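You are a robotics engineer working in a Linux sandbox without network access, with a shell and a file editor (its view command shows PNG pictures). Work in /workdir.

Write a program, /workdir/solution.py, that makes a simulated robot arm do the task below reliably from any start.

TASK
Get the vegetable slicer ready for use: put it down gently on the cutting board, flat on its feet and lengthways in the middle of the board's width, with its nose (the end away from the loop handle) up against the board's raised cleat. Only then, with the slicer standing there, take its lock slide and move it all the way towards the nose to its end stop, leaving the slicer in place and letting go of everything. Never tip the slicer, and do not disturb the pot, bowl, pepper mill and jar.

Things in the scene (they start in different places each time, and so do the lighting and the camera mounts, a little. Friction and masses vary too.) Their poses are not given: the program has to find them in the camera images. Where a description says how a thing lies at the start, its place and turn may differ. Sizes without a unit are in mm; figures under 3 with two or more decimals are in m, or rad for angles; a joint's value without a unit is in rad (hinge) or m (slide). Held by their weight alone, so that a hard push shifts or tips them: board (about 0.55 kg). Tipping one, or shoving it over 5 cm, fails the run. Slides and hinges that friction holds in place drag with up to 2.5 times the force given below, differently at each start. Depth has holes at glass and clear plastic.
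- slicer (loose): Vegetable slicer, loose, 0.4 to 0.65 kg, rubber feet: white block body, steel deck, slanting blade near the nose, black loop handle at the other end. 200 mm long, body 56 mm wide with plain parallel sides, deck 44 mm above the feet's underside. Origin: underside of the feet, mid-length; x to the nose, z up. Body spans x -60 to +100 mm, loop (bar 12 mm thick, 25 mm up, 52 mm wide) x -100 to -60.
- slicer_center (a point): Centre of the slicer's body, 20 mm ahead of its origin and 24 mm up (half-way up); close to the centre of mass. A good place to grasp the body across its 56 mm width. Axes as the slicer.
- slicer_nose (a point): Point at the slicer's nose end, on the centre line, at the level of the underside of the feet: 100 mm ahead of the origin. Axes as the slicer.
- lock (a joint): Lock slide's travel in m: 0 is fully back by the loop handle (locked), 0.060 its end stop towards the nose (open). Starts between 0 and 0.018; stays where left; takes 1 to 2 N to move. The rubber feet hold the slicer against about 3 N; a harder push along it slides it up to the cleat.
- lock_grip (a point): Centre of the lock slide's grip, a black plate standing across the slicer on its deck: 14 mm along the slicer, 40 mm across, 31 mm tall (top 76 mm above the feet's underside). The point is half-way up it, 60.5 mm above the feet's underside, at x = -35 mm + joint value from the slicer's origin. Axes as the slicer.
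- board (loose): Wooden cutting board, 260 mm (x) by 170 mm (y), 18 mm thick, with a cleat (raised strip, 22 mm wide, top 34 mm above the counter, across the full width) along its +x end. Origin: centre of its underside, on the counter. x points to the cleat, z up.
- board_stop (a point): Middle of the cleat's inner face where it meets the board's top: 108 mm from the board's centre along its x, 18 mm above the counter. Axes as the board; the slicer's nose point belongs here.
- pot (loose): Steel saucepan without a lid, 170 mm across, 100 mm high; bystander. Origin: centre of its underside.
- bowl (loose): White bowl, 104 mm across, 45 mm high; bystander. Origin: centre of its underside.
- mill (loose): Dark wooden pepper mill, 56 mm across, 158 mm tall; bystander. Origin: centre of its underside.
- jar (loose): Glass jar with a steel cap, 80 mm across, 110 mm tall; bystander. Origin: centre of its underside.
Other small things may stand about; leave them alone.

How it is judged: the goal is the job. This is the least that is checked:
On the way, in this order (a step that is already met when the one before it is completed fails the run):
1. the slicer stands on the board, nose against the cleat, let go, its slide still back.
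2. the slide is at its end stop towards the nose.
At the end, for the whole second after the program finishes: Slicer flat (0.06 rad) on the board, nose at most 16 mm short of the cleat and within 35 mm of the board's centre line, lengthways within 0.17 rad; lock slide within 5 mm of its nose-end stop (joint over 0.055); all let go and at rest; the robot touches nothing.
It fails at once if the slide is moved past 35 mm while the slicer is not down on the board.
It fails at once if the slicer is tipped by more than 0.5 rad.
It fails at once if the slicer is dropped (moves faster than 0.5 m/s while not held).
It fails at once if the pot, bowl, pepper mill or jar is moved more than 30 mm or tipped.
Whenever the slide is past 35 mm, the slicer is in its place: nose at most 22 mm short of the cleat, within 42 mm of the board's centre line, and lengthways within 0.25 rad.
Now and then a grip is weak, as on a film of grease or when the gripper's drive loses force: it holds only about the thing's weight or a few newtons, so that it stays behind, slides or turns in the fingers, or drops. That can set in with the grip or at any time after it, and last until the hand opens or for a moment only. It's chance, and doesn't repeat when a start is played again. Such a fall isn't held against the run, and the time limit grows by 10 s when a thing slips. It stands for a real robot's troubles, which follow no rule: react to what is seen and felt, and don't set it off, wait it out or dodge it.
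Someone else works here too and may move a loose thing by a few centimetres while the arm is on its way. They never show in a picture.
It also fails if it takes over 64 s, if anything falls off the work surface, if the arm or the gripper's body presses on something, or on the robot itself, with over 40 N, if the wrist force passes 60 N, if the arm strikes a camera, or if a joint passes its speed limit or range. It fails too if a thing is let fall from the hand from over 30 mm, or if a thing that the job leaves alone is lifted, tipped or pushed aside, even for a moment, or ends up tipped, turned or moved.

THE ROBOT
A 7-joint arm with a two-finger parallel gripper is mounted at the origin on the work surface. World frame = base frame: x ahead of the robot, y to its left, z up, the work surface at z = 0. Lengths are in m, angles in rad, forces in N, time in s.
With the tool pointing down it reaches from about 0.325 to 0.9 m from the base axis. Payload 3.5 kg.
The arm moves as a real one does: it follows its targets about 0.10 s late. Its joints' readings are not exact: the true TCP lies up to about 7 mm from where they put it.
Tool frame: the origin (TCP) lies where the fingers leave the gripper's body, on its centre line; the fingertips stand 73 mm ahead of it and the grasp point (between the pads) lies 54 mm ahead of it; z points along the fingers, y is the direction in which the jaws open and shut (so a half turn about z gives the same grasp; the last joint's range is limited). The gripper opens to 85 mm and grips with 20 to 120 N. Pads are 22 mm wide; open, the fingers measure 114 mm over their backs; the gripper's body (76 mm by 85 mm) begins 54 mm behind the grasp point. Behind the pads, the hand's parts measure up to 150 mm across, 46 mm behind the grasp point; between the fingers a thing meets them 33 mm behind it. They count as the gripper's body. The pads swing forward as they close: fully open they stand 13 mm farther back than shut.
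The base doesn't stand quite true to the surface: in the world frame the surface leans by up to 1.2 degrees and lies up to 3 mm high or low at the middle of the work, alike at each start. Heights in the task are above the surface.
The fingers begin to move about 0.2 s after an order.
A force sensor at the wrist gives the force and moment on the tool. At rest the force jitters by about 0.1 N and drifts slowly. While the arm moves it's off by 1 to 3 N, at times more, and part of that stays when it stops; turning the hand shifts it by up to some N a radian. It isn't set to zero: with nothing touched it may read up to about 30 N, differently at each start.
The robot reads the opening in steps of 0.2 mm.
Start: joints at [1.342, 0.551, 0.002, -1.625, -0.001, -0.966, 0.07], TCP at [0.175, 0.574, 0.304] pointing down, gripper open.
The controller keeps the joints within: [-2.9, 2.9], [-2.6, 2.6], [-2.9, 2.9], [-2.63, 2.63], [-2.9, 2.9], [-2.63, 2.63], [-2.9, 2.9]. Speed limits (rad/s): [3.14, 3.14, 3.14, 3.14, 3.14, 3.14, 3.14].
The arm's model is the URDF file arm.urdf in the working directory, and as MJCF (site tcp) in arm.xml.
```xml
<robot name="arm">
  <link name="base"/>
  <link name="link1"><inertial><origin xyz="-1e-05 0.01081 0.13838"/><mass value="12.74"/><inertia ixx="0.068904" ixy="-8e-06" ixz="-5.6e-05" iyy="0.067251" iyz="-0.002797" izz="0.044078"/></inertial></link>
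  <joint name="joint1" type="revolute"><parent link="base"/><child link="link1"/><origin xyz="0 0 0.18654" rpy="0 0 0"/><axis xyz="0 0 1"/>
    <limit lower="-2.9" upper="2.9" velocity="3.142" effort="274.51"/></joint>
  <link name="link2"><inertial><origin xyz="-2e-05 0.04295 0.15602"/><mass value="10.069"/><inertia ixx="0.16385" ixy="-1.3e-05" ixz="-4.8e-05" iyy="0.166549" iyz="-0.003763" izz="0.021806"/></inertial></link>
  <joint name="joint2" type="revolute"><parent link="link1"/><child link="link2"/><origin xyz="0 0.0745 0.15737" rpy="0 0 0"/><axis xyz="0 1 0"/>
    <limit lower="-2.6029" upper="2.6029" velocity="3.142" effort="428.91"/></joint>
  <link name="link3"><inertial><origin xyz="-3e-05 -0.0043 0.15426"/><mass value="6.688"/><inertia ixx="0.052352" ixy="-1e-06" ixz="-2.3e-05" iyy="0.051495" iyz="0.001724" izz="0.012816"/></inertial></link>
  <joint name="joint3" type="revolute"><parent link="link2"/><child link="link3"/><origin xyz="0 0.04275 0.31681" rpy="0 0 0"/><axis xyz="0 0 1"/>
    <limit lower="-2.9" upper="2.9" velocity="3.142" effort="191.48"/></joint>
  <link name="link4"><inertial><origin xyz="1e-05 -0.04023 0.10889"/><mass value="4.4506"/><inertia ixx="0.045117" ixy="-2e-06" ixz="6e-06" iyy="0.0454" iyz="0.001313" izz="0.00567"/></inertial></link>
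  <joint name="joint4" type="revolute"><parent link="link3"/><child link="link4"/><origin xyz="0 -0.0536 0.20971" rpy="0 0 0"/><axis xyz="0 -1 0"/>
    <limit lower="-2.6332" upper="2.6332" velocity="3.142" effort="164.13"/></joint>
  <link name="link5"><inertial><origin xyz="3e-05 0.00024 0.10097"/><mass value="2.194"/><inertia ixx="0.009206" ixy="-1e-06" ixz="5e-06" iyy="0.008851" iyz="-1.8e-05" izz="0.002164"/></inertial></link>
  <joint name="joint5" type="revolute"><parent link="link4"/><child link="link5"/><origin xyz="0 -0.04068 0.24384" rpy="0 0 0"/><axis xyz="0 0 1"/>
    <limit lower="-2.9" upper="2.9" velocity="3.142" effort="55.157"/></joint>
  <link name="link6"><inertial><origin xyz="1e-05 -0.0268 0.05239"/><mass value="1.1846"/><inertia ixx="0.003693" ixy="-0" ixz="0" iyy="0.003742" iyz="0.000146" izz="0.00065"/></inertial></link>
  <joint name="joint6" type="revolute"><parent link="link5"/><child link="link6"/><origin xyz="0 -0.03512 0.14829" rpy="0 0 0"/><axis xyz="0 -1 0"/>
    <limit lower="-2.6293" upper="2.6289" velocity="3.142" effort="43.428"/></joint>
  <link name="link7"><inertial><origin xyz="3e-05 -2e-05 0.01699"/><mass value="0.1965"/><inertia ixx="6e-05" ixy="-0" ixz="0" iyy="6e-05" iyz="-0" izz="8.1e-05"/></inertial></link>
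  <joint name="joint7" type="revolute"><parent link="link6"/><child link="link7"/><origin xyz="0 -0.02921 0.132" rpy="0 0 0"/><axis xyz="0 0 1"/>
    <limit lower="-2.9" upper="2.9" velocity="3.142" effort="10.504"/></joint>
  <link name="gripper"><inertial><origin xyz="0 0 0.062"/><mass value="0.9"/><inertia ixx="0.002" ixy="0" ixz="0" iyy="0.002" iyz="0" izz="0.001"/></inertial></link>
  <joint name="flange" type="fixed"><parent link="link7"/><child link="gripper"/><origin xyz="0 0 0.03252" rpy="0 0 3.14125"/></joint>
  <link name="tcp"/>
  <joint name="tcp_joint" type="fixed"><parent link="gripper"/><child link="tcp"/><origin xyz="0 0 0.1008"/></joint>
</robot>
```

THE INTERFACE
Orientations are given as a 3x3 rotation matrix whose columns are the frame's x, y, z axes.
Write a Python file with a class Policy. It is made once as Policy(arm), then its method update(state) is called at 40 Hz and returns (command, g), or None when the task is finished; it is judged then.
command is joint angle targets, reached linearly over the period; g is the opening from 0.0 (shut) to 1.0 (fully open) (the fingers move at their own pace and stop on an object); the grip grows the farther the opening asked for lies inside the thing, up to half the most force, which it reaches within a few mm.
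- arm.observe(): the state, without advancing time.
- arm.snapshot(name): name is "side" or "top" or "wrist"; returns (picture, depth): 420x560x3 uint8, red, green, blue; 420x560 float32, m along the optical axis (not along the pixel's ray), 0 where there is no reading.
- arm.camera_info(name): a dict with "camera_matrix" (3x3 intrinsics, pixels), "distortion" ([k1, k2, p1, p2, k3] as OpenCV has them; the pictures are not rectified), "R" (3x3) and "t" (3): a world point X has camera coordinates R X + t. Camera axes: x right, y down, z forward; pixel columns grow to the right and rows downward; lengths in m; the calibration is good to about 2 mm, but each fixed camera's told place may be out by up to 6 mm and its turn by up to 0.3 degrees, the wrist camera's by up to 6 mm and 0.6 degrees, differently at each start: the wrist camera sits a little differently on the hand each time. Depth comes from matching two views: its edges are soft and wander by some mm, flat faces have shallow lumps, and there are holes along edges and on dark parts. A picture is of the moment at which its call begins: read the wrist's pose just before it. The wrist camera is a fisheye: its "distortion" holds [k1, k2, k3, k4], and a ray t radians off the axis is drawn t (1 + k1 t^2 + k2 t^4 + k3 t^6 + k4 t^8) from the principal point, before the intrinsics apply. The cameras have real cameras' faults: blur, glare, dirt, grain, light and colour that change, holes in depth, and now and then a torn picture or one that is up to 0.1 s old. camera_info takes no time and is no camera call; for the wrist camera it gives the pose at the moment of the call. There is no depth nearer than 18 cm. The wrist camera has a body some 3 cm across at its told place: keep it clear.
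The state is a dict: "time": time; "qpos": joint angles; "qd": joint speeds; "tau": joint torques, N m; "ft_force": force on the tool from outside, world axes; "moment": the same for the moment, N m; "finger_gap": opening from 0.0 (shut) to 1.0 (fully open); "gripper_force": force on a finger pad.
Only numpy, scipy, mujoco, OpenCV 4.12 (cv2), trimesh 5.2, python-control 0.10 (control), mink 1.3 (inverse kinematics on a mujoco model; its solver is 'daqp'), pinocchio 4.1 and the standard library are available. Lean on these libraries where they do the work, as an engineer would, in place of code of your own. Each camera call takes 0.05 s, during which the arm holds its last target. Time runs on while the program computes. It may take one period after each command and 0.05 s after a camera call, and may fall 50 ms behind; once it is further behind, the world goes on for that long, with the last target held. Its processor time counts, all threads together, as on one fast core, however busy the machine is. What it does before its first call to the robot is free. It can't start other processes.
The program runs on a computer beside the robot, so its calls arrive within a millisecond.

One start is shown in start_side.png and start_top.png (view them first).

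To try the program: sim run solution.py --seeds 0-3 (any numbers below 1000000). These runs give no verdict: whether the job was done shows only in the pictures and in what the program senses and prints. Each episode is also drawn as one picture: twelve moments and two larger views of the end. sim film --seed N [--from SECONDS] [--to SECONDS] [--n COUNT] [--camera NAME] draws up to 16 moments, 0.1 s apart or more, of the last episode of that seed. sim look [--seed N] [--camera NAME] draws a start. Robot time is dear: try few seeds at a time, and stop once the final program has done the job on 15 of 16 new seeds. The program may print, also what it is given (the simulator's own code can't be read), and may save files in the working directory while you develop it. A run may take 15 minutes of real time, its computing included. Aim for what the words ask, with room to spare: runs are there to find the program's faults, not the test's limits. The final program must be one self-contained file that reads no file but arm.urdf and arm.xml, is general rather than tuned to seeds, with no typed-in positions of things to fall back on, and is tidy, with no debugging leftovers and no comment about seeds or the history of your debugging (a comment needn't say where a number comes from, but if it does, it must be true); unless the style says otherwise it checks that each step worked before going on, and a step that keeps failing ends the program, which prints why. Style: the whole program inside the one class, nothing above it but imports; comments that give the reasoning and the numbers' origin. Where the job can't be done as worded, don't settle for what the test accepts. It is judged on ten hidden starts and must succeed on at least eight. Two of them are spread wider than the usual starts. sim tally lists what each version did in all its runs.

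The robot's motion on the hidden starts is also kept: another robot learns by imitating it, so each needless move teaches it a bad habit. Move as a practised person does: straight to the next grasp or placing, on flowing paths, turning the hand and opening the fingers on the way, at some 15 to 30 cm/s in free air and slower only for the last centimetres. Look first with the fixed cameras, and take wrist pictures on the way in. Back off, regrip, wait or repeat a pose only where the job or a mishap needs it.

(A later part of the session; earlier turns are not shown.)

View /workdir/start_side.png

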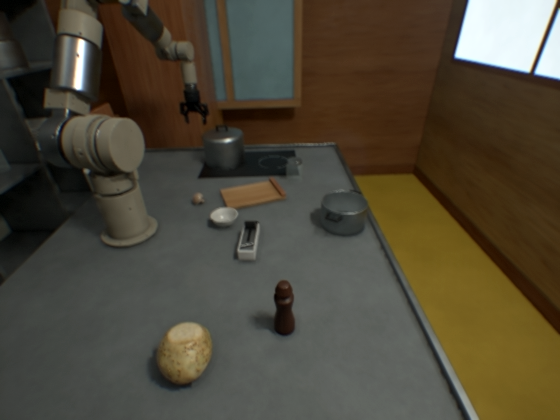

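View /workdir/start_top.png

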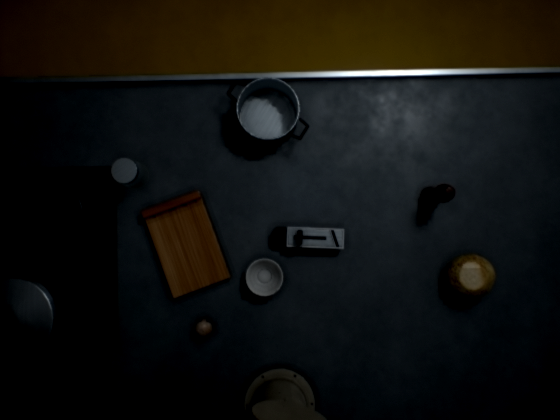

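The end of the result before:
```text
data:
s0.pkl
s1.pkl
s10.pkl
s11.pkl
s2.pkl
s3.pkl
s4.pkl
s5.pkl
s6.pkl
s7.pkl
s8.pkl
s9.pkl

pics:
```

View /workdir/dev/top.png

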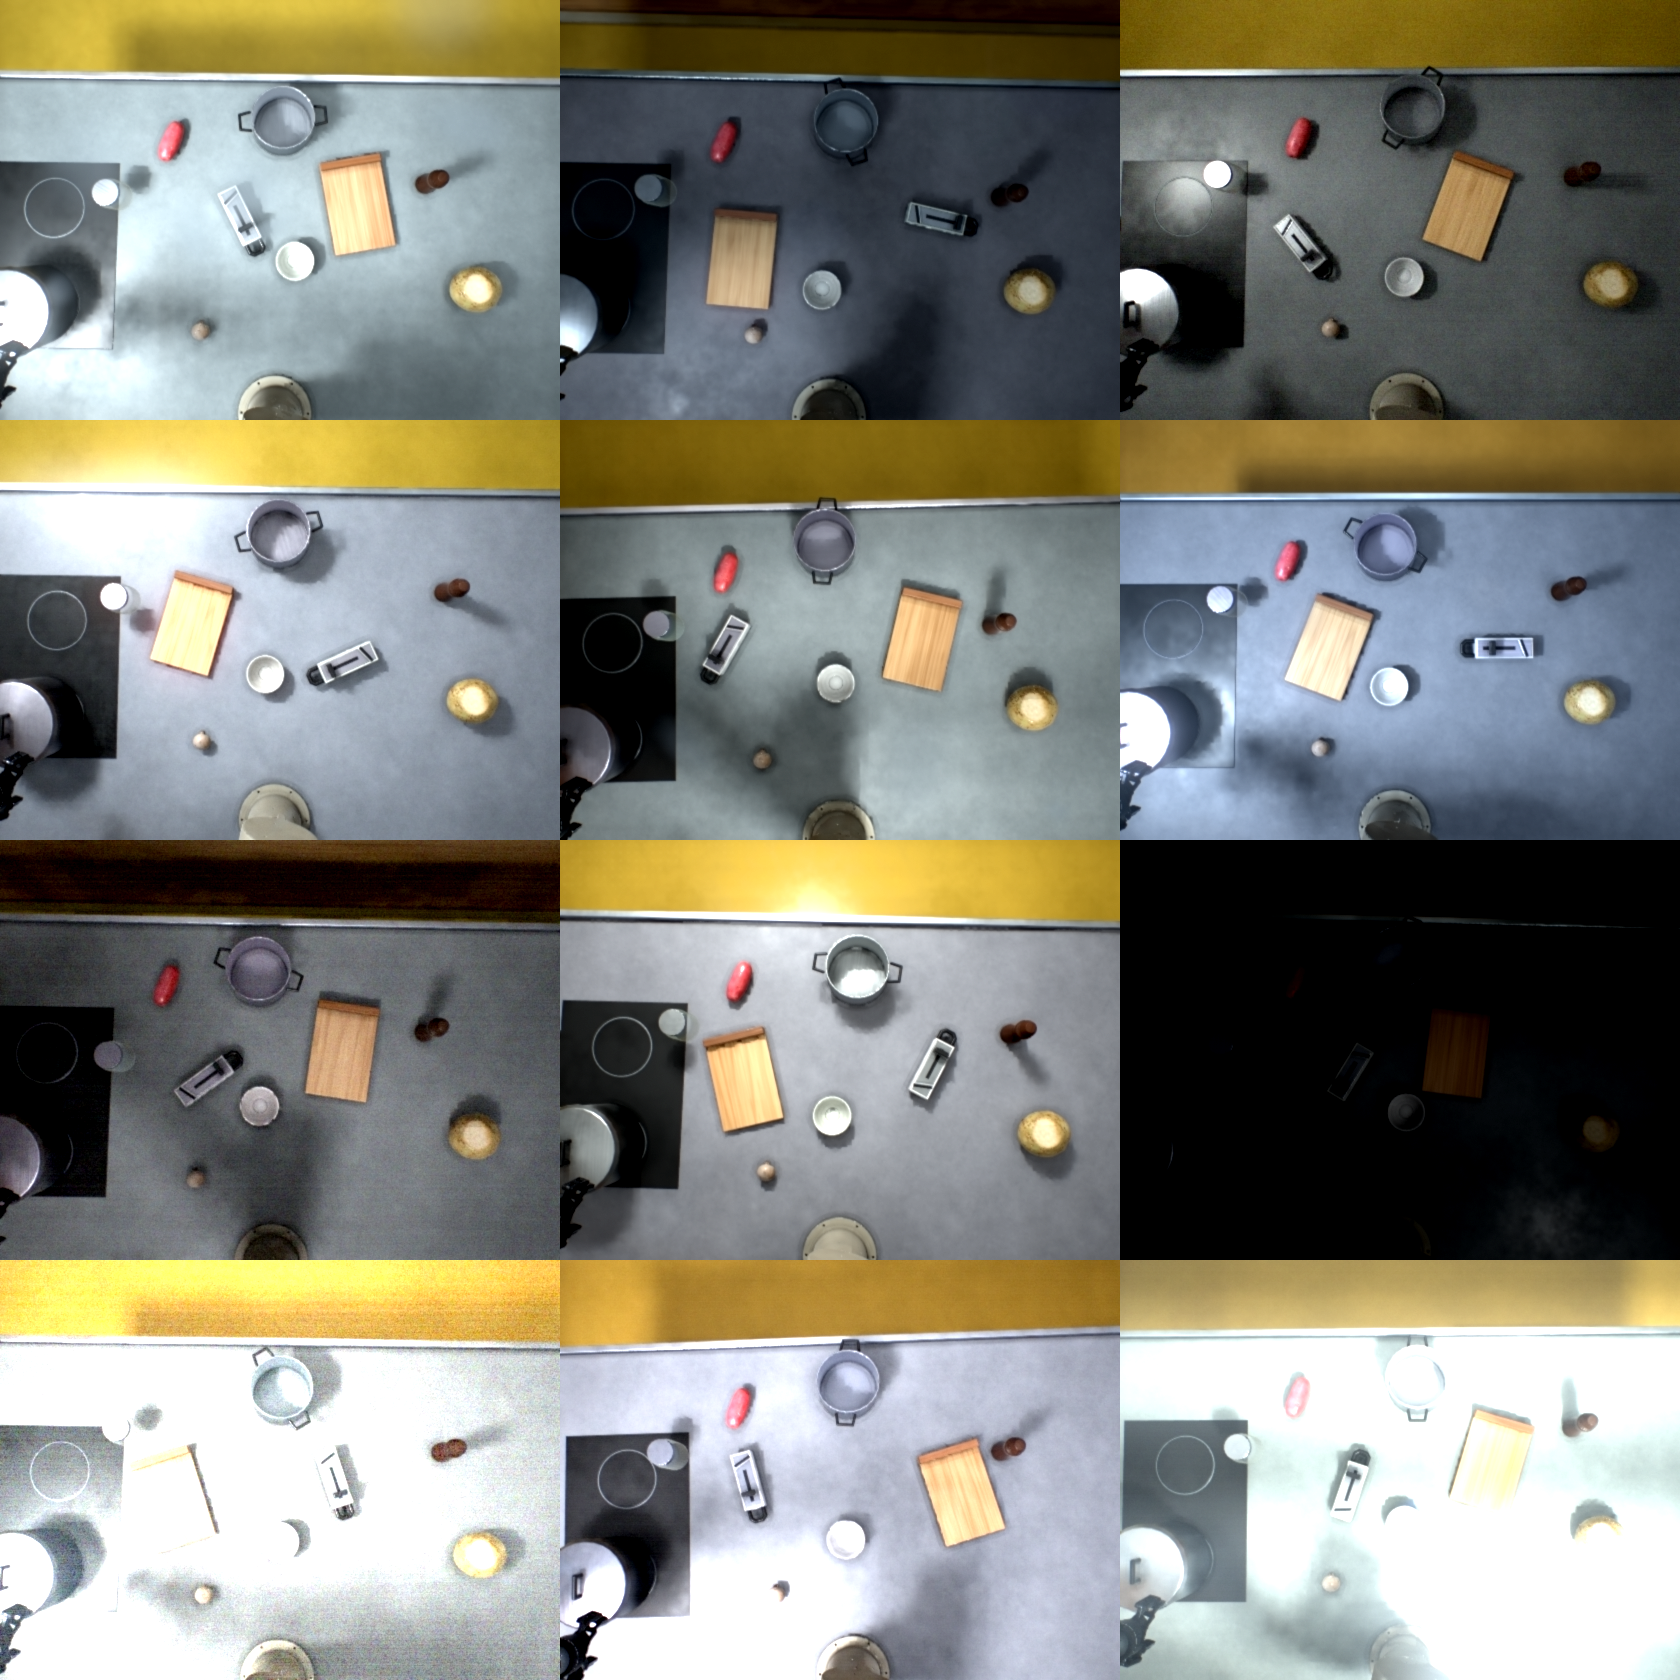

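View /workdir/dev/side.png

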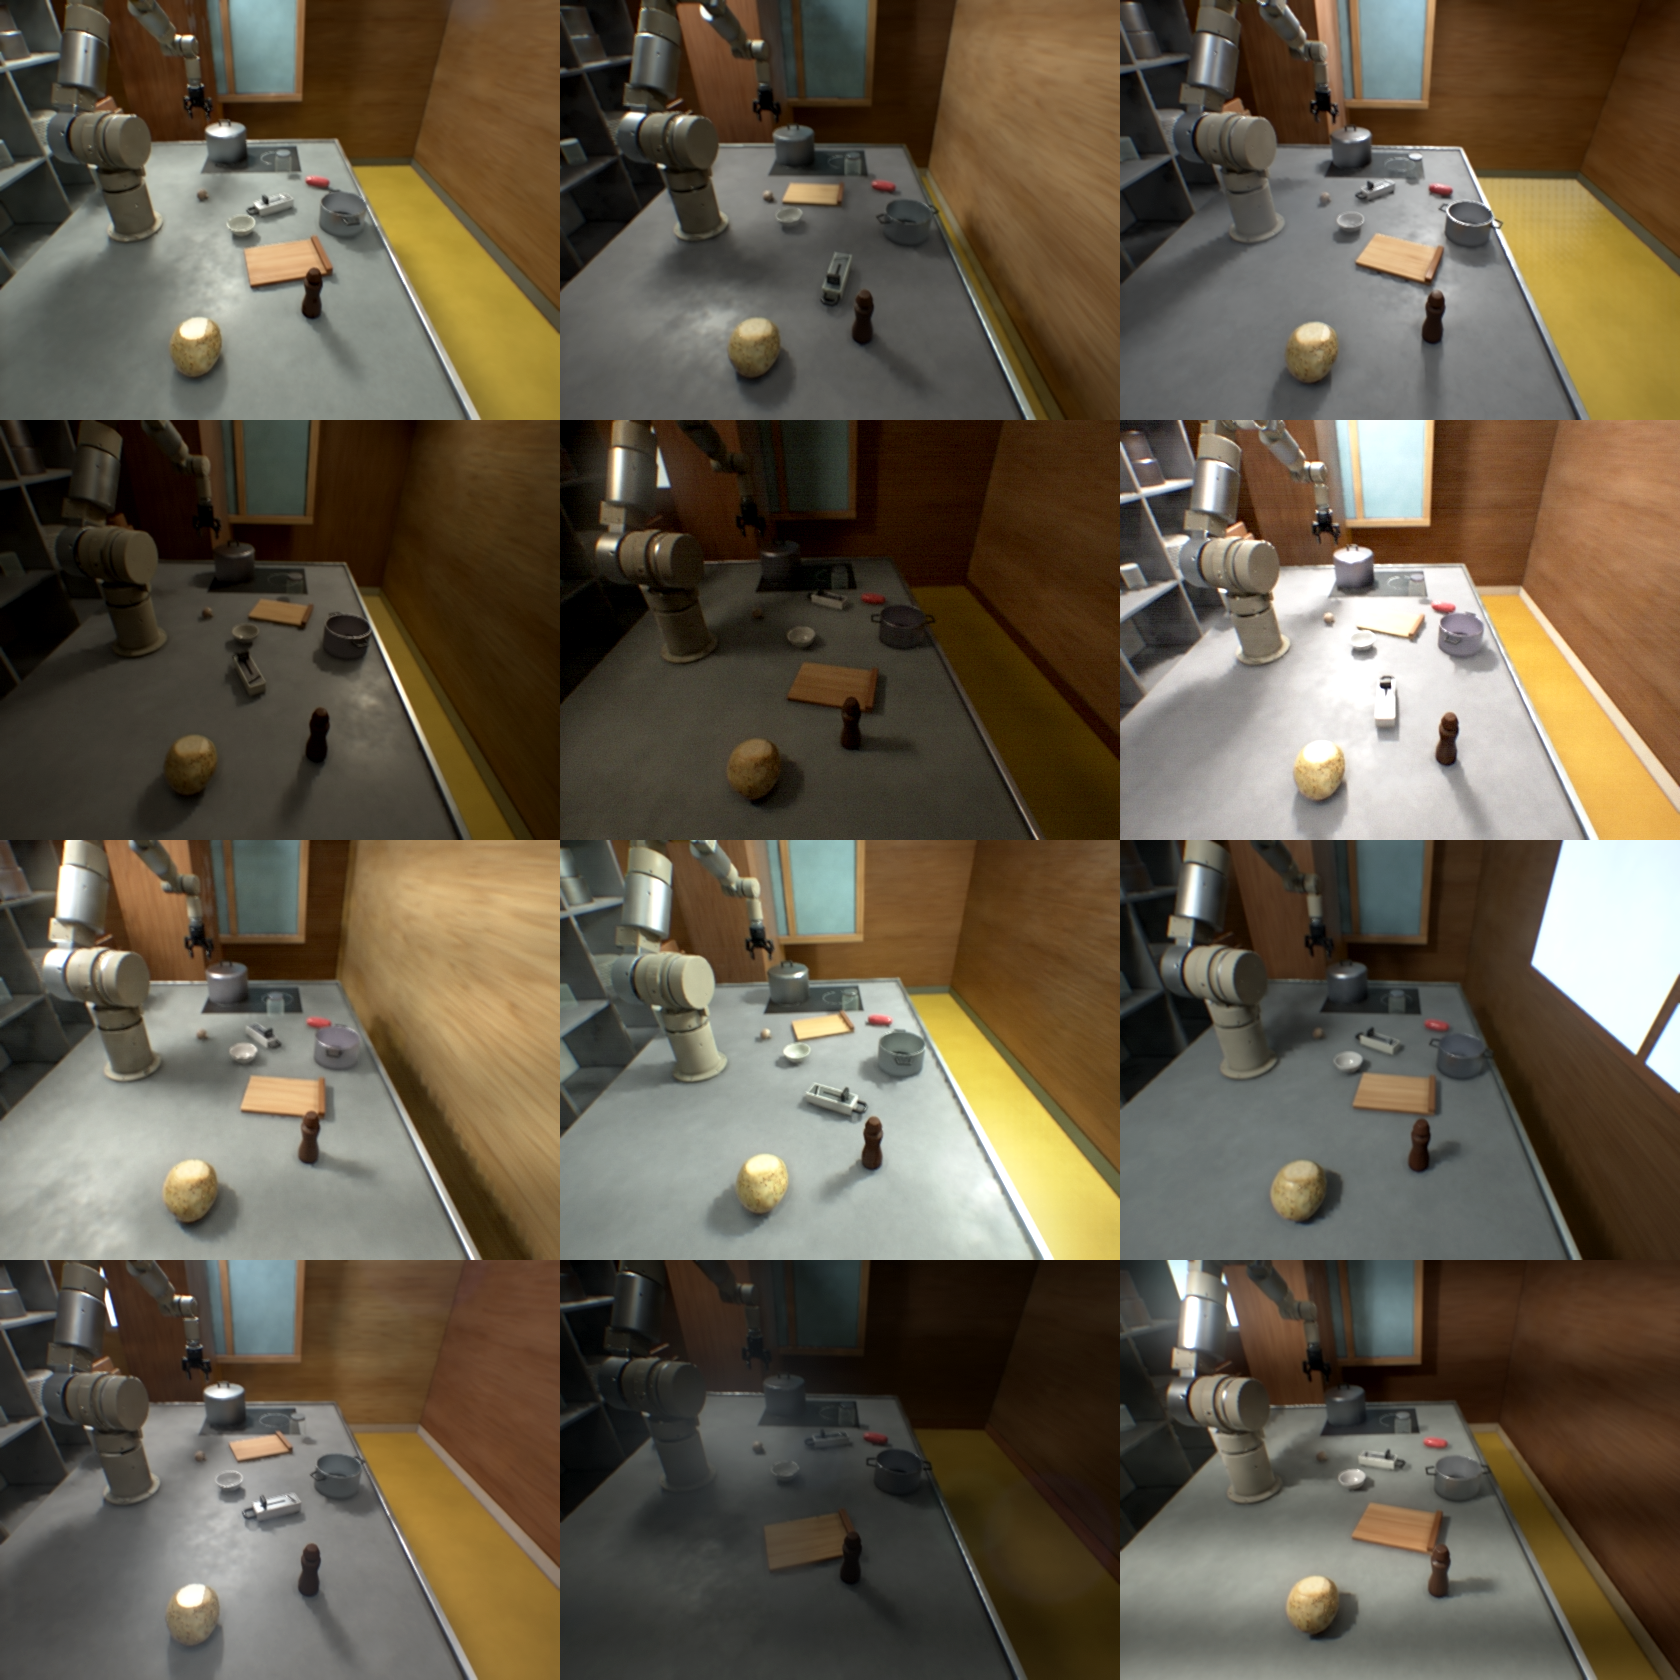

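```bash
cd /workdir; cat > dev/hm.py <<'E'
import pickle,cv2,numpy as np
def cloud(ci,dep):
    K=ci['camera_matrix'];v,u=np.mgrid[:420,:560]
    x=(u-K[0,2])/K[0,0];y=(v-K[1,2])/K[1,1]
    if len(ci['distortion'])==4:
        p=cv2.fisheye.undistortPoints(np.stack([u,v],-1).reshape(-1,1,2).astype(float),K,ci['distortion']).reshape(420,560,2);x,y=p[...,0],p[...,1]
    P=np.stack([x*dep,y*dep,dep],-1)
    return (P-ci['t'])@ci['R']
def hgt(ci,dep):
    P=cloud(ci,dep);ok=(dep>0)&(abs(P[...,2])<.03)&(P[...,0]>.2)&(P[...,0]<.85)&(abs(P[...,1])<.6)
    Q=P[ok];A=np.c_[Q[:,:2],np.ones(len(Q))];w=np.ones(len(Q),bool)
    for th in [.012,.008,.005,.004,.004]:
        c=np.linalg.lstsq(A[w],Q[w,2],rcond=None)[0];w=abs(A@c-Q[:,2])<th
    print(c.round(4),np.std((A@c-Q[:,2])[w]).round(4),w.mean().round(2))
    return P[...,2]-P[...,:2]@c[:2]-c[2]
def col(h,dep):
    im=cv2.applyColorMap(np.clip((h+.01)/.09*255,0,255).astype('u1'),cv2.COLORMAP_TURBO);im[dep==0]=0;return im
if __name__=='__main__':
  for n in ['top','side']:
    ims=[]
    for i in range(12):
        ci,im,dep=pickle.load(open(f'data/s{i}.pkl','rb'))[n]
        ims.append(col(hgt(ci,dep),dep))
    im=np.vstack([np.hstack(ims[i:i+3]) for i in range(0,12,3)])
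    cv2.imwrite(f'dev/{n}.png',im)
  d=pickle.load(open(f'data/s0.pkl','rb'))
  cv2.imwrite('dev/w.png',np.hstack([d['wrist'][1][...,::-1],col(cloud(d['wrist'][0],d['wrist'][2])[...,2],d['wrist'][2])]))
  import mujoco
  m=mujoco.MjModel.from_xml_path('arm.xml');D=mujoco.MjData(m)
  for i in range(4):
    d=pickle.load(open(f'data/s{i}.pkl','rb'));D.qpos[:]=d['st']['qpos'];mujoco.mj_forward(m,D)
    R=D.site_xmat[0].reshape(3,3);p=D.site_xpos[0];ci=d['wrist'][0]
    print(p,R.round(3));print('cam in tool',R.T@(-ci['R'].T@ci['t']-p),(R.T@ci['R'].T).round(3))
    for n in ['top','side']: ci=d[n][0];print(n,-ci['R'].T@ci['t'],ci['distortion'])
E
python3 dev/hm.py
```

View /workdir/dev/top.png

View /workdir/dev/side.png

View /workdir/dev/w.png

```text
[ 0.0049  0.0035 -0.0025] 0.0021 0.67
[ 0.0065  0.0084 -0.002 ] 0.0021 0.67
[0.007  0.0056 0.0013] 0.0021 0.69
[ 0.004  -0.0002 -0.0008] 0.0021 0.66
[ 0.0055  0.0054 -0.0108] 0.0021 0.65
[ 0.0063  0.0043 -0.0084] 0.0021 0.64
[ 0.0084  0.0011 -0.0051] 0.0021 0.68
[ 0.0102  0.0034 -0.0072] 0.0021 0.67
[ 0.0058  0.0031 -0.0078] 0.0021 0.65
[0.008  0.003  0.0003] 0.0021 0.68
[ 0.0037  0.0088 -0.0125] 0.0021 0.66
[ 0.0043  0.004  -0.0047] 0.0021 0.66
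[ 0.0025  0.0051 -0.0053] 0.0019 0.78
[ 0.005   0.0037 -0.0048] 0.0019 0.81
[ 0.0122  0.0057 -0.006 ] 0.0019 0.78
[ 0.0068  0.0005 -0.0105] 0.0019 0.81
[ 0.0044  0.0048 -0.0068] 0.0019 0.77
[ 0.0082  0.0061 -0.0015] 0.0019 0.81
[ 0.0101  0.003  -0.0034] 0.0019 0.81
[ 0.0056  0.0046 -0.0039] 0.0019 0.81
[ 0.0052  0.0005 -0.0067] 0.0019 0.78
[ 0.0037  0.0078 -0.0046] 0.0019 0.82
[ 0.0066  0.0067 -0.0029] 0.0019 0.79
[ 0.0086  0.0054 -0.0011] 0.002 0.76
[0.17449461 0.57377784 0.29839155] [[ 0.292  0.956 -0.004]
 [ 0.956 -0.292 -0.008]
 [-0.009 -0.001 -1.   ]]
cam in tool [ 0.0811436  -0.01519697 -0.0691063 ] [[-0.001 -0.948 -0.319]
 [ 1.    -0.001  0.   ]
 [-0.    -0.319  0.948]]
top [ 0.45762658 -0.01268437  1.32490399] [0. 0. 0. 0. 0.]
side [ 0.5311431  -0.97359181  0.69663852] [0. 0. 0. 0. 0.]
[0.17449609 0.57377777 0.29837745] [[ 0.292  0.956 -0.004]
 [ 0.956 -0.292 -0.008]
 [-0.009 -0.001 -1.   ]]
cam in tool [ 0.0811446  -0.01520061 -0.06911306] [[-0.001 -0.948 -0.319]
 [ 1.    -0.001  0.   ]
 [-0.    -0.319  0.948]]
top [0.45710561 0.00806073 1.30686707] [0. 0. 0. 0. 0.]
side [ 0.54764857 -0.97614119  0.69256026] [0. 0. 0. 0. 0.]
[0.17448331 0.57379645 0.29838236] [[ 0.292  0.956 -0.004]
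 [ 0.956 -0.292 -0.008]
 [-0.009 -0.001 -1.   ]]
cam in tool [ 0.08113754 -0.01518061 -0.06910046] [[-0.001 -0.948 -0.319]
 [ 1.    -0.001  0.   ]
 [-0.    -0.319  0.948]]
top [ 0.45491672 -0.02060248  1.30798913] [0. 0. 0. 0. 0.]
side [ 0.53259423 -0.96526209  0.70062497] [0. 0. 0. 0. 0.]
[0.17449091 0.5737822  0.29838292] [[ 0.292  0.956 -0.004]
 [ 0.956 -0.292 -0.008]
 [-0.009 -0.001 -1.   ]]
cam in tool [ 0.08114476 -0.01519427 -0.06910871] [[-0.001 -0.948 -0.319]
 [ 1.    -0.001  0.   ]
 [-0.    -0.319  0.948]]
top [ 0.48360376 -0.02424385  1.34107574] [0. 0. 0. 0. 0.]
side [ 0.5486073  -0.96305702  0.68959018] [0. 0. 0. 0. 0.]
```

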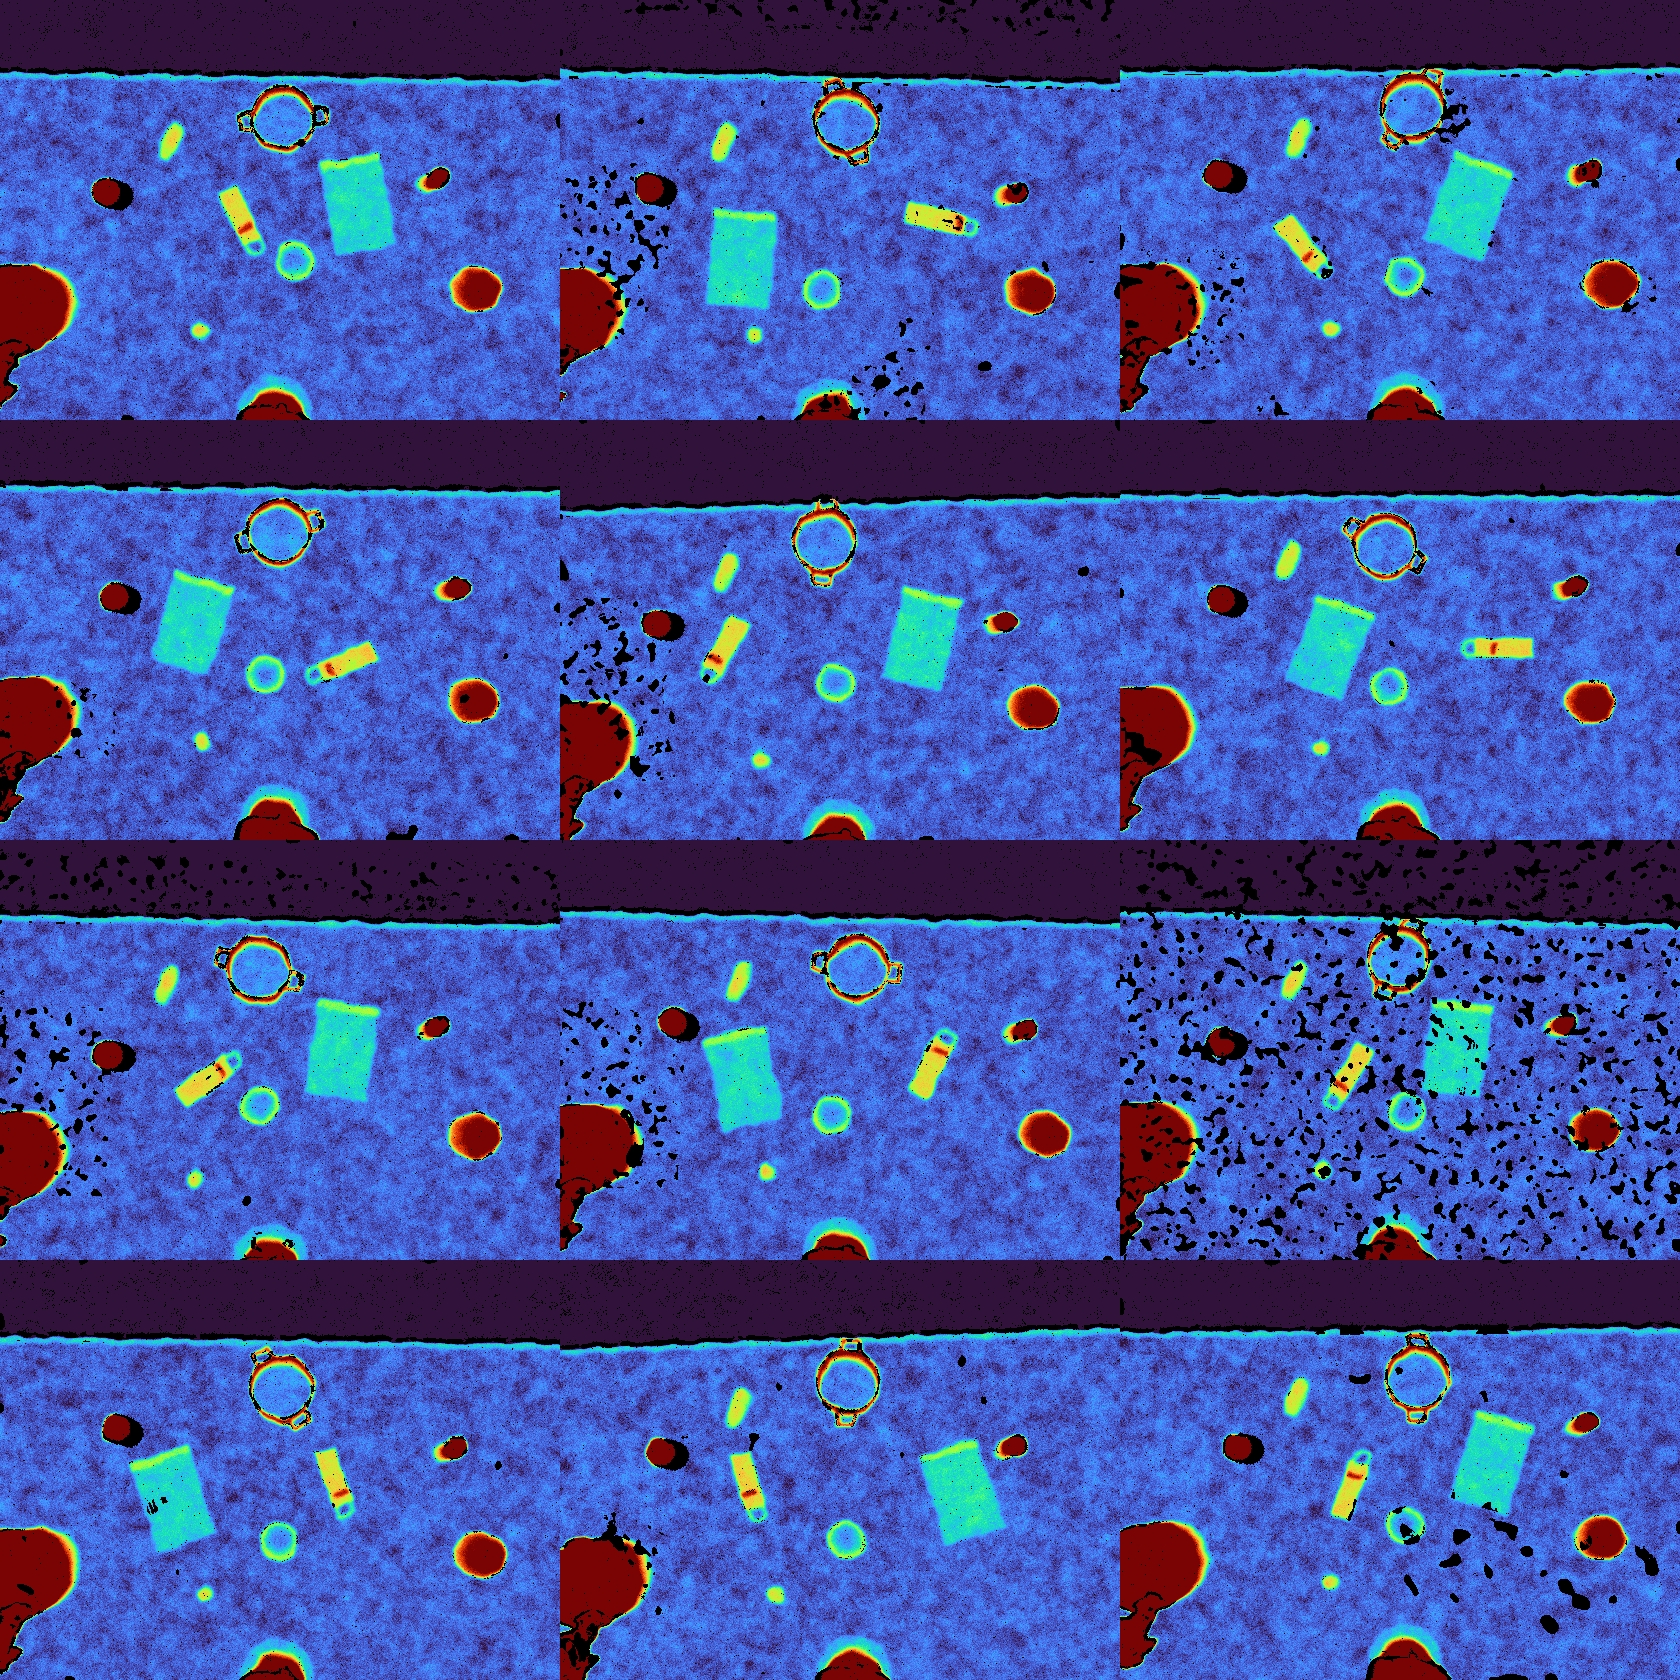

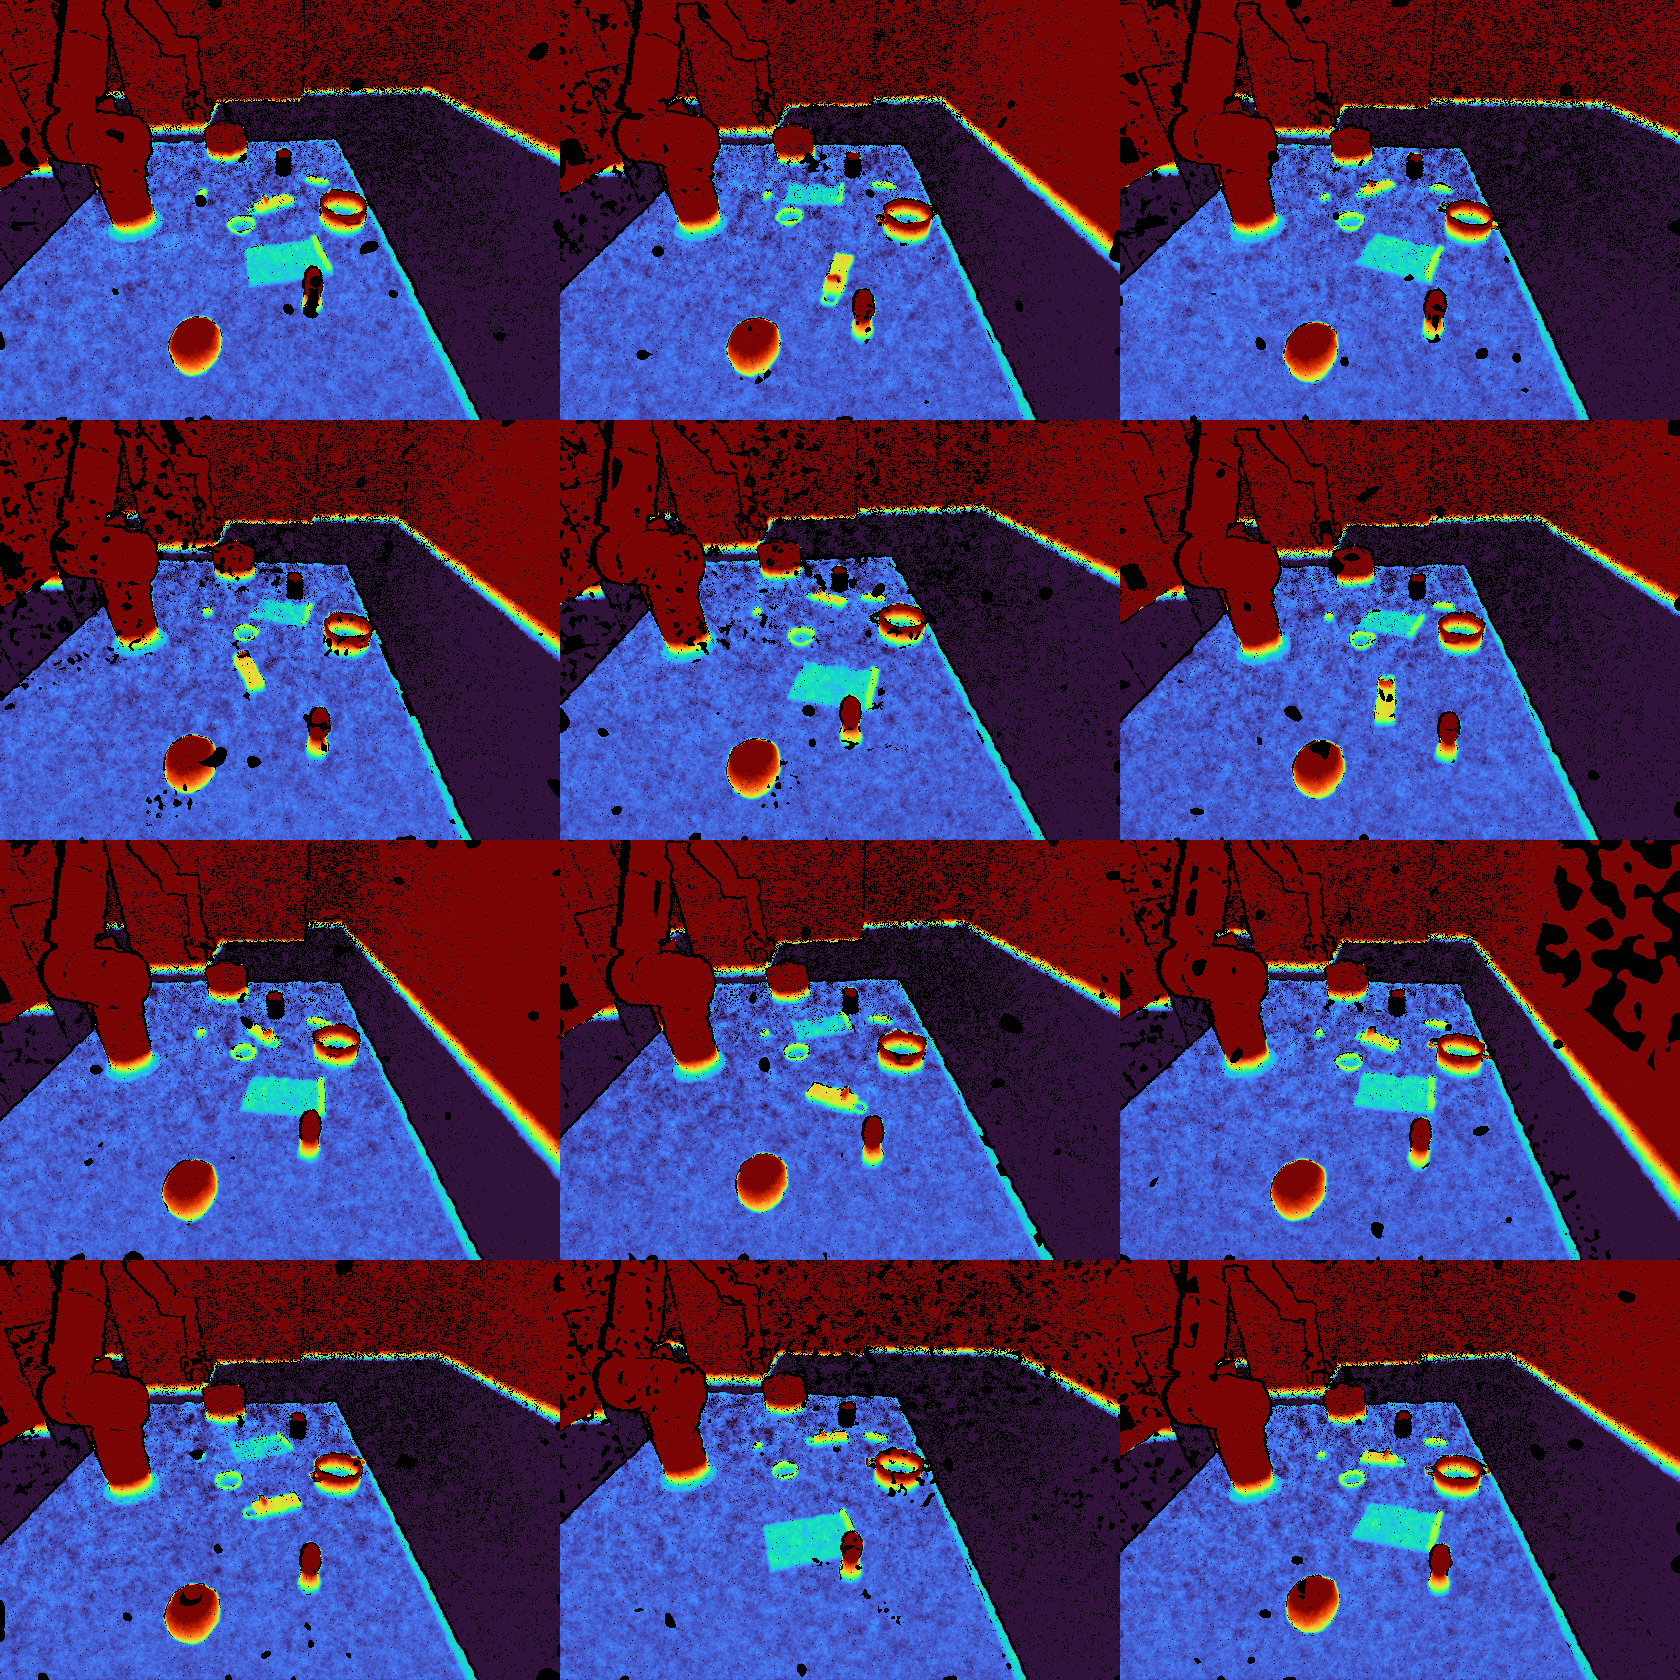

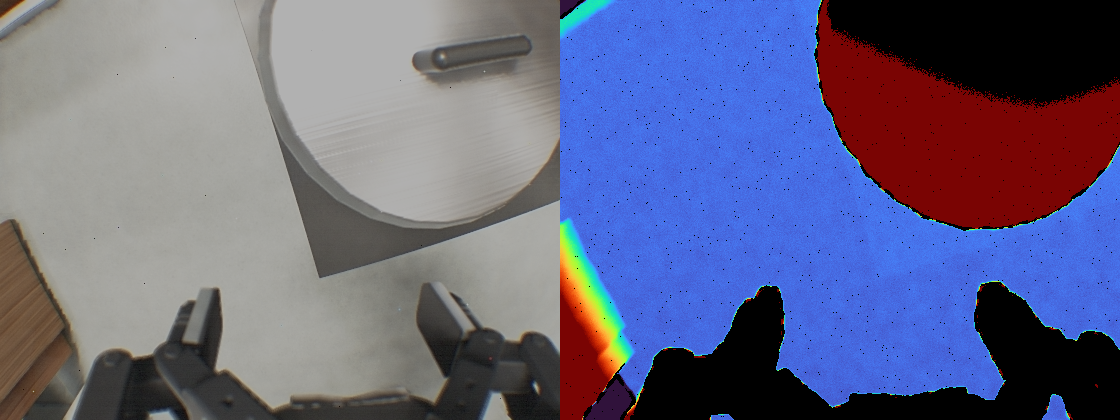

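```bash
cd /workdir; cat > solution.py <<'E'
from types import SimpleNamespace

import cv2
import mink
import mujoco
import numpy as np
from scipy.optimize import least_squares
from scipy.spatial.transform import Rotation


class Policy:
    DT = 0.025
    REACH_TO_PADS = 0.054
    SLICER = [(0.044, -0.060, 0.100, 0.028), (0.031, -0.100, -0.060, 0.026), (0.076, -0.042, -0.010, 0.020)]
    BOARD = [(0.018, -0.130, 0.130, 0.085), (0.034, 0.108, 0.130, 0.085)]

    def __init__(self, arm):
        cv2.setNumThreads(1)
        self.model = mujoco.MjModel.from_xml_path("arm.xml")
        self.config = mink.Configuration(self.model)
        self.tool_task = mink.FrameTask("tcp", "site", position_cost=100.0, orientation_cost=30.0)
        self.posture_task = mink.PostureTask(self.model, cost=[0, 0, 0.3, 0, 0.1, 0, 0.08], gain=0.3)
        self.posture_task.set_target(np.zeros(7))
        self.limits = [mink.ConfigurationLimit(self.model, min_distance_from_limits=0.05)]
        self.arm = arm
        self.strokes = []
        self.opening = 1.0
        self.lead = 0.0
        self.surface = np.eye(3), np.zeros(3)
        self.job = self.run()

    # ---- vision
    def picture(self, name):
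        info = self.arm.camera_info(name)
        depth = self.arm.snapshot(name)[1]
        return self.make_view(name, info, depth)

    def make_view(self, name, info, depth):
        R, o = self.surface
        view = SimpleNamespace(K=info["camera_matrix"], D=info["distortion"], depth=depth,
                               R=info["R"] @ R, t=info["R"] @ o + info["t"], plane=np.zeros(3))
        view.eye = -view.R.T @ view.t
        if name == "wrist":
            xy = self.grid(0.24, 0.24, 0.012) + view.eye[:2]
        else:
            xy = self.grid(0.3, 0.5, 0.02) + [0.52, 0]
        P = self.probe(view, xy, 0.0)
        P = P[np.abs(P[:, 2]) < 0.04]
        if len(P) < 60:
            return None
        A = np.c_[P[:, :2], np.ones(len(P))]
        plane = np.array([0, 0, np.percentile(P[:, 2], 20)])
        for band in (0.009, 0.006, 0.004, 0.004):
            on = np.abs(A @ plane - P[:, 2]) < band
            plane = np.linalg.lstsq(A[on], P[on, 2], rcond=None)[0]
        view.plane = plane
        return view

    @staticmethod
    def grid(hx, hy, step):
        nx, ny = round(hx / step), round(hy / step)
        return np.mgrid[-nx:nx + 1, -ny:ny + 1].reshape(2, -1).T * step

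    @staticmethod
    def turn(yaw):
        return np.array([[np.cos(yaw), -np.sin(yaw)], [np.sin(yaw), np.cos(yaw)]])

    def to_world(self, pose, xy):
        return np.asarray(xy) @ self.turn(pose[2]).T + pose[:2]

    def to_local(self, pose, xy):
        return (np.asarray(xy) - pose[:2]) @ self.turn(pose[2])

    @staticmethod
    def probe(view, xy, height):
        X = np.c_[xy, xy @ view.plane[:2] + view.plane[2] + height]
        C = X @ view.R.T + view.t
        z = np.maximum(C[:, 2], 1e-3)
        ray = C[:, :2] / z[:, None]
        if len(view.D) == 4:
            px = cv2.fisheye.distortPoints(ray[None], view.K, view.D)[0]
        else:
            px = ray * np.diag(view.K)[:2] + view.K[:2, 2]
        u, v = np.rint(px).astype(int).T
        rows, cols = view.depth.shape
        d = view.depth[v.clip(0, rows - 1), u.clip(0, cols - 1)]
        d = np.where((d > 0) & (u >= 0) & (u < cols) & (v >= 0) & (v < rows), d, np.nan)
        P = view.eye + (X - view.eye) * (d / z)[:, None]
        P[:, 2] -= P[:, :2] @ view.plane[:2] + view.plane[2]
        return P

    def level(self, view, xy, height):
        h = self.probe(view, xy, height)[:, 2] - height
        return (np.abs(h) < 0.009).astype("f4") - (h <= -0.009)

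    @staticmethod
    def inside(xy, face):
        _, x0, x1, hw = face
        return np.minimum(np.minimum(xy[:, 0] - x0, x1 - xy[:, 0]), hw - np.abs(xy[:, 1]))

    def search(self, view, faces, base, centre, span, yaws):
        step = 0.005
        half = round((np.hypot(faces[0][2], faces[0][3]) + 0.015) / step)
        nx, ny = round(span[0] / step) + half, round(span[1] / step) + half
        xy = self.grid(nx * step, ny * step, step) + centre
        maps = np.stack([self.level(view, xy, base + f[0]) for f in faces], -1)
        maps[:, 1:] = maps[:, 1:] > 0
        maps = maps.reshape(2 * nx + 1, 2 * ny + 1, -1)
        cells = self.grid(half * step, half * step, step)
        best = -np.inf, None
        for yaw in yaws:
            local = cells @ self.turn(yaw)
            d = np.stack([self.inside(local, f) for f in faces], -1)
            mask = (d > 0).astype("f4")
            mask[:, 0] -= 0.7 * ((d[:, 0] < 0) & (d[:, 0] > -0.015))
            score = cv2.matchTemplate(maps, mask.reshape(2 * half + 1, 2 * half + 1, -1), cv2.TM_CCORR)
            _, top, _, (j, i) = cv2.minMaxLoc(score)
            if top > best[0]:
                best = top, np.r_[centre + step * np.array([i - nx + half, j - ny + half]), yaw]
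        return best[1]

    def refine(self, view, faces, base, pose):
        samples = []
        for face in faces:
            local = self.grid((face[2] - face[1]) / 2 + 0.012, face[3] + 0.012, 0.0025) + [(face[1] + face[2]) / 2, 0]
            xy = self.to_world(pose, local[self.inside(local, face) < 0.012])
            seen = self.level(view, xy, base + face[0])
            samples.append((face, xy[seen != 0], seen[seen != 0]))

        def misfit(p):
            at = pose + p[:3] * [1, 1, 10]
            r = [np.tanh((self.inside(self.to_local(at, xy), f) + p[3]) / 0.003) - seen for f, xy, seen in samples]
            return np.concatenate(r + [p * [100, 100, 100, 1000]])
        p = least_squares(misfit, np.zeros(4), method="lm", xtol=1e-2, ftol=1e-3, max_nfev=40).x
        return pose + p[:3] * [1, 1, 10], p[3]

    def support(self, view, faces, base, pose):
        face = faces[0]
        local = self.grid(0.15, 0.105, 0.005)
        d = self.inside(local, face)
        top = self.level(view, self.to_world(pose, local[d > 0.004]), base + face[0])
        rim = self.level(view, self.to_world(pose, local[(d < -0.004) & (d > -0.015)]), base + face[0])
        return np.mean(top > 0), np.mean(top < 0), np.mean(rim > 0)

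    def run(self):
        yield
E
cat > dev/t1.py <<'E'
import sys,pickle,time,cv2,numpy as np
sys.path.insert(0,'.')
from solution import Policy
np.set_printoptions(precision=4,suppress=True,linewidth=200)
p=Policy(None)
for i in range(12):
    d=pickle.load(open(f'data/s{i}.pkl','rb'))
    for n in ['top','top2','side']:
        t=time.time();v=p.make_view(n,d[n][0],d[n][2]);out=[]
        for F,k in ((p.SLICER,1),(p.BOARD,2)):
            a=p.search(v,F,0,np.array([.55,0]),(.3,.5),np.arange(36)*np.pi/18);t1=time.time()
            b,g=p.refine(v,F[:k],0,a);b,g=p.refine(v,F[:k],0,b);t2=time.time()
            out+=[b,round(g*1e3,1),np.round(p.support(v,F,0,b),2)]
        print(i,n.ljust(4),*out,round(time.time()-t,3),round(t2-t1,3))
E
OMP_NUM_THREADS=1 python3 dev/t1.py
```

```text
0 top  [0.5152 0.0946 0.4584] -2.7 [0.84 0.01 0.  ] [ 0.5708 -0.2222  0.1822] 0.5 [0.93 0.01 0.06] 0.532 0.014
0 top2 [0.5146 0.096  0.46  ] -3.2 [0.84 0.01 0.  ] [ 0.5706 -0.2226  0.1904] 0.2 [0.92 0.01 0.07] 0.509 0.016
0 side [0.512  0.0826 0.5057] 1.8 [0.93 0.   0.04] [ 0.5688 -0.2277  0.1767] 2.0 [0.89 0.   0.11] 0.384 0.012
1 top  [ 0.5284 -0.2932  1.3637] -1.1 [0.82 0.   0.  ] [ 0.4161  0.2495 -0.0663] -0.2 [0.92 0.   0.03] 0.369 0.011
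1 top2 [ 0.5281 -0.2938  1.359 ] -1.9 [0.86 0.01 0.  ] [ 0.4162  0.2479 -0.0538] -0.4 [0.93 0.01 0.02] 0.413 0.017
1 side [ 0.533  -0.313   1.3575] -0.3 [0.81 0.   0.  ] [ 0.4228  0.2252 -0.0674] 0.7 [0.88 0.02 0.12] 0.404 0.011
2 top  [0.4346 0.274  0.6832] -2.1 [0.89 0.   0.  ] [ 0.5529 -0.1661  5.9286] 0.1 [0.93 0.   0.06] 0.346 0.01
2 top2 [0.435  0.2754 0.695 ] -2.7 [0.88 0.   0.  ] [ 0.5541 -0.1663  5.9351] -0.3 [0.94 0.   0.04] 0.345 0.008
2 side [0.4381 0.2691 0.6875] 1.9 [0.91 0.01 0.07] [ 0.5559 -0.1682  5.9255] 1.0 [0.9  0.   0.07] 0.348 0.01
3 top  [ 0.4366 -0.1805  5.1328] -2.5 [0.86 0.01 0.  ] [0.5452 0.2342 6.0164] 0.6 [0.93 0.01 0.07] 0.349 0.013
3 top2 [ 0.4376 -0.1823  5.1256] -2.9 [0.87 0.01 0.  ] [0.5442 0.2354 5.998 ] 0.8 [0.92 0.01 0.09] 0.361 0.017
3 side [ 0.4404 -0.1829  5.1454] -0.7 [0.93 0.   0.02] [0.5494 0.2363 6.014 ] 2.3 [0.86 0.04 0.22] 0.437 0.024
4 top  [0.5147 0.31   5.753 ] -1.3 [0.85 0.01 0.  ] [ 0.5349 -0.2458  6.0147] -0.1 [0.93 0.   0.07] 0.473 0.011
4 top2 [0.5164 0.3091 5.7439] -1.3 [0.88 0.   0.  ] [ 0.5345 -0.2457  6.0296] 0.8 [0.92 0.   0.1 ] 0.388 0.019
4 side [0.5143 0.2973 5.7249] 1.9 [0.93 0.01 0.07] [ 0.5366 -0.2522  6.0132] 1.0 [0.86 0.   0.08] 0.515 0.014
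5 top  [ 0.4914 -0.2821  4.7025] -3.9 [0.87 0.02 0.  ] [0.4975 0.182  5.9174] -0.7 [0.92 0.01 0.05] 0.567 0.015
5 top2 [ 0.4914 -0.2822  4.6918] -3.7 [0.82 0.06 0.  ] [0.4963 0.1831 5.9248] -0.1 [0.92 0.02 0.07] 0.539 0.015
5 side [ 0.491  -0.2941  4.7049] -1.5 [0.67 0.   0.01] [0.4937 0.1718 5.918 ] 2.3 [0.86 0.01 0.2 ] 0.58 0.018
6 top  [0.4881 0.1674 2.199 ] -1.4 [0.87 0.02 0.  ] [ 0.5674 -0.187   6.1474] 0.3 [0.91 0.01 0.09] 0.621 0.016
6 top2 [0.4875 0.1677 2.2112] -1.9 [0.89 0.   0.  ] [ 0.5667 -0.1866  6.1514] -0.2 [0.93 0.01 0.06] 0.564 0.018
6 side [0.4931 0.1598 2.2441] -0.8 [0.77 0.   0.01] [ 0.5679 -0.1897  6.158 ] 1.0 [0.89 0.01 0.08] 0.53 0.017
7 top  [ 0.5288 -0.2438  2.7215] -0.7 [0.86 0.01 0.  ] [0.4686 0.2751 0.2489] 0.6 [0.91 0.01 0.11] 0.556 0.023
7 top2 [ 0.5286 -0.2443  2.7044] -0.6 [0.88 0.01 0.  ] [0.4691 0.2765 0.258 ] 0.5 [0.93 0.01 0.08] 0.571 0.016
7 side [ 0.5226 -0.2463  2.6679] 3.2 [0.9  0.   0.04] [0.4642 0.2695 0.2721] 1.0 [0.86 0.04 0.12] 0.551 0.017
8 top  [0.4692 0.1406 5.7564] -2.7 [0.79 0.   0.  ] [ 0.5589 -0.1649  6.1696] 0.9 [0.85 0.   0.09] 0.542 0.016
8 top2 [0.4689 0.1419 5.7542] -2.5 [0.69 0.01 0.  ] [ 0.5593 -0.164   6.1738] 1.0 [0.89 0.01 0.13] 0.575 0.017
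8 side [0.4686 0.1338 5.7446] 3.7 [0.9  0.01 0.08] [ 0.5582 -0.1689  6.1712] 1.8 [0.92 0.01 0.16] 0.567 0.017
9 top  [ 0.5287 -0.1456  0.3541] -3.1 [0.85 0.04 0.  ] [0.4824 0.3033 0.3365] -0.3 [0.89 0.01 0.05] 0.585 0.019
9 top2 [ 0.5277 -0.1458  0.3656] -2.1 [0.86 0.03 0.  ] [0.4821 0.3029 0.3375] -0.4 [0.93 0.01 0.05] 0.58 0.016
9 side [ 0.5218 -0.1516  0.3385] 2.6 [0.93 0.   0.05] [0.4725 0.2954 0.3535] 4.7 [0.87 0.02 0.33] 0.591 0.032
10 top  [0.5086 0.2734 0.2677] -2.2 [0.85 0.03 0.  ] [ 0.4812 -0.3143  0.27  ] -0.0 [0.92 0.   0.05] 0.583 0.021
10 top2 [0.5084 0.2739 0.2725] -2.4 [0.87 0.03 0.  ] [ 0.4807 -0.3133  0.2732] -0.2 [0.92 0.01 0.07] 0.5 0.015
10 side [0.5121 0.2703 0.297 ] 1.8 [0.86 0.   0.1 ] [ 0.4851 -0.311   0.2751] 2.2 [0.87 0.   0.11] 0.449 0.014
11 top  [0.4882 0.1439 2.781 ] -2.5 [0.86 0.02 0.  ] [ 0.5448 -0.2448  5.9773] -0.7 [0.91 0.01 0.06] 0.533 0.013
11 top2 [0.4844 0.1448 2.7998] -2.3 [0.85 0.03 0.  ] [ 0.5453 -0.2445  5.9923] 0.2 [0.91 0.01 0.09] 0.498 0.016
11 side [0.4942 0.1388 2.8394] 4.1 [0.82 0.04 0.15] [ 0.5534 -0.252   5.9883] 1.4 [0.91 0.   0.08] 0.573 0.017
```

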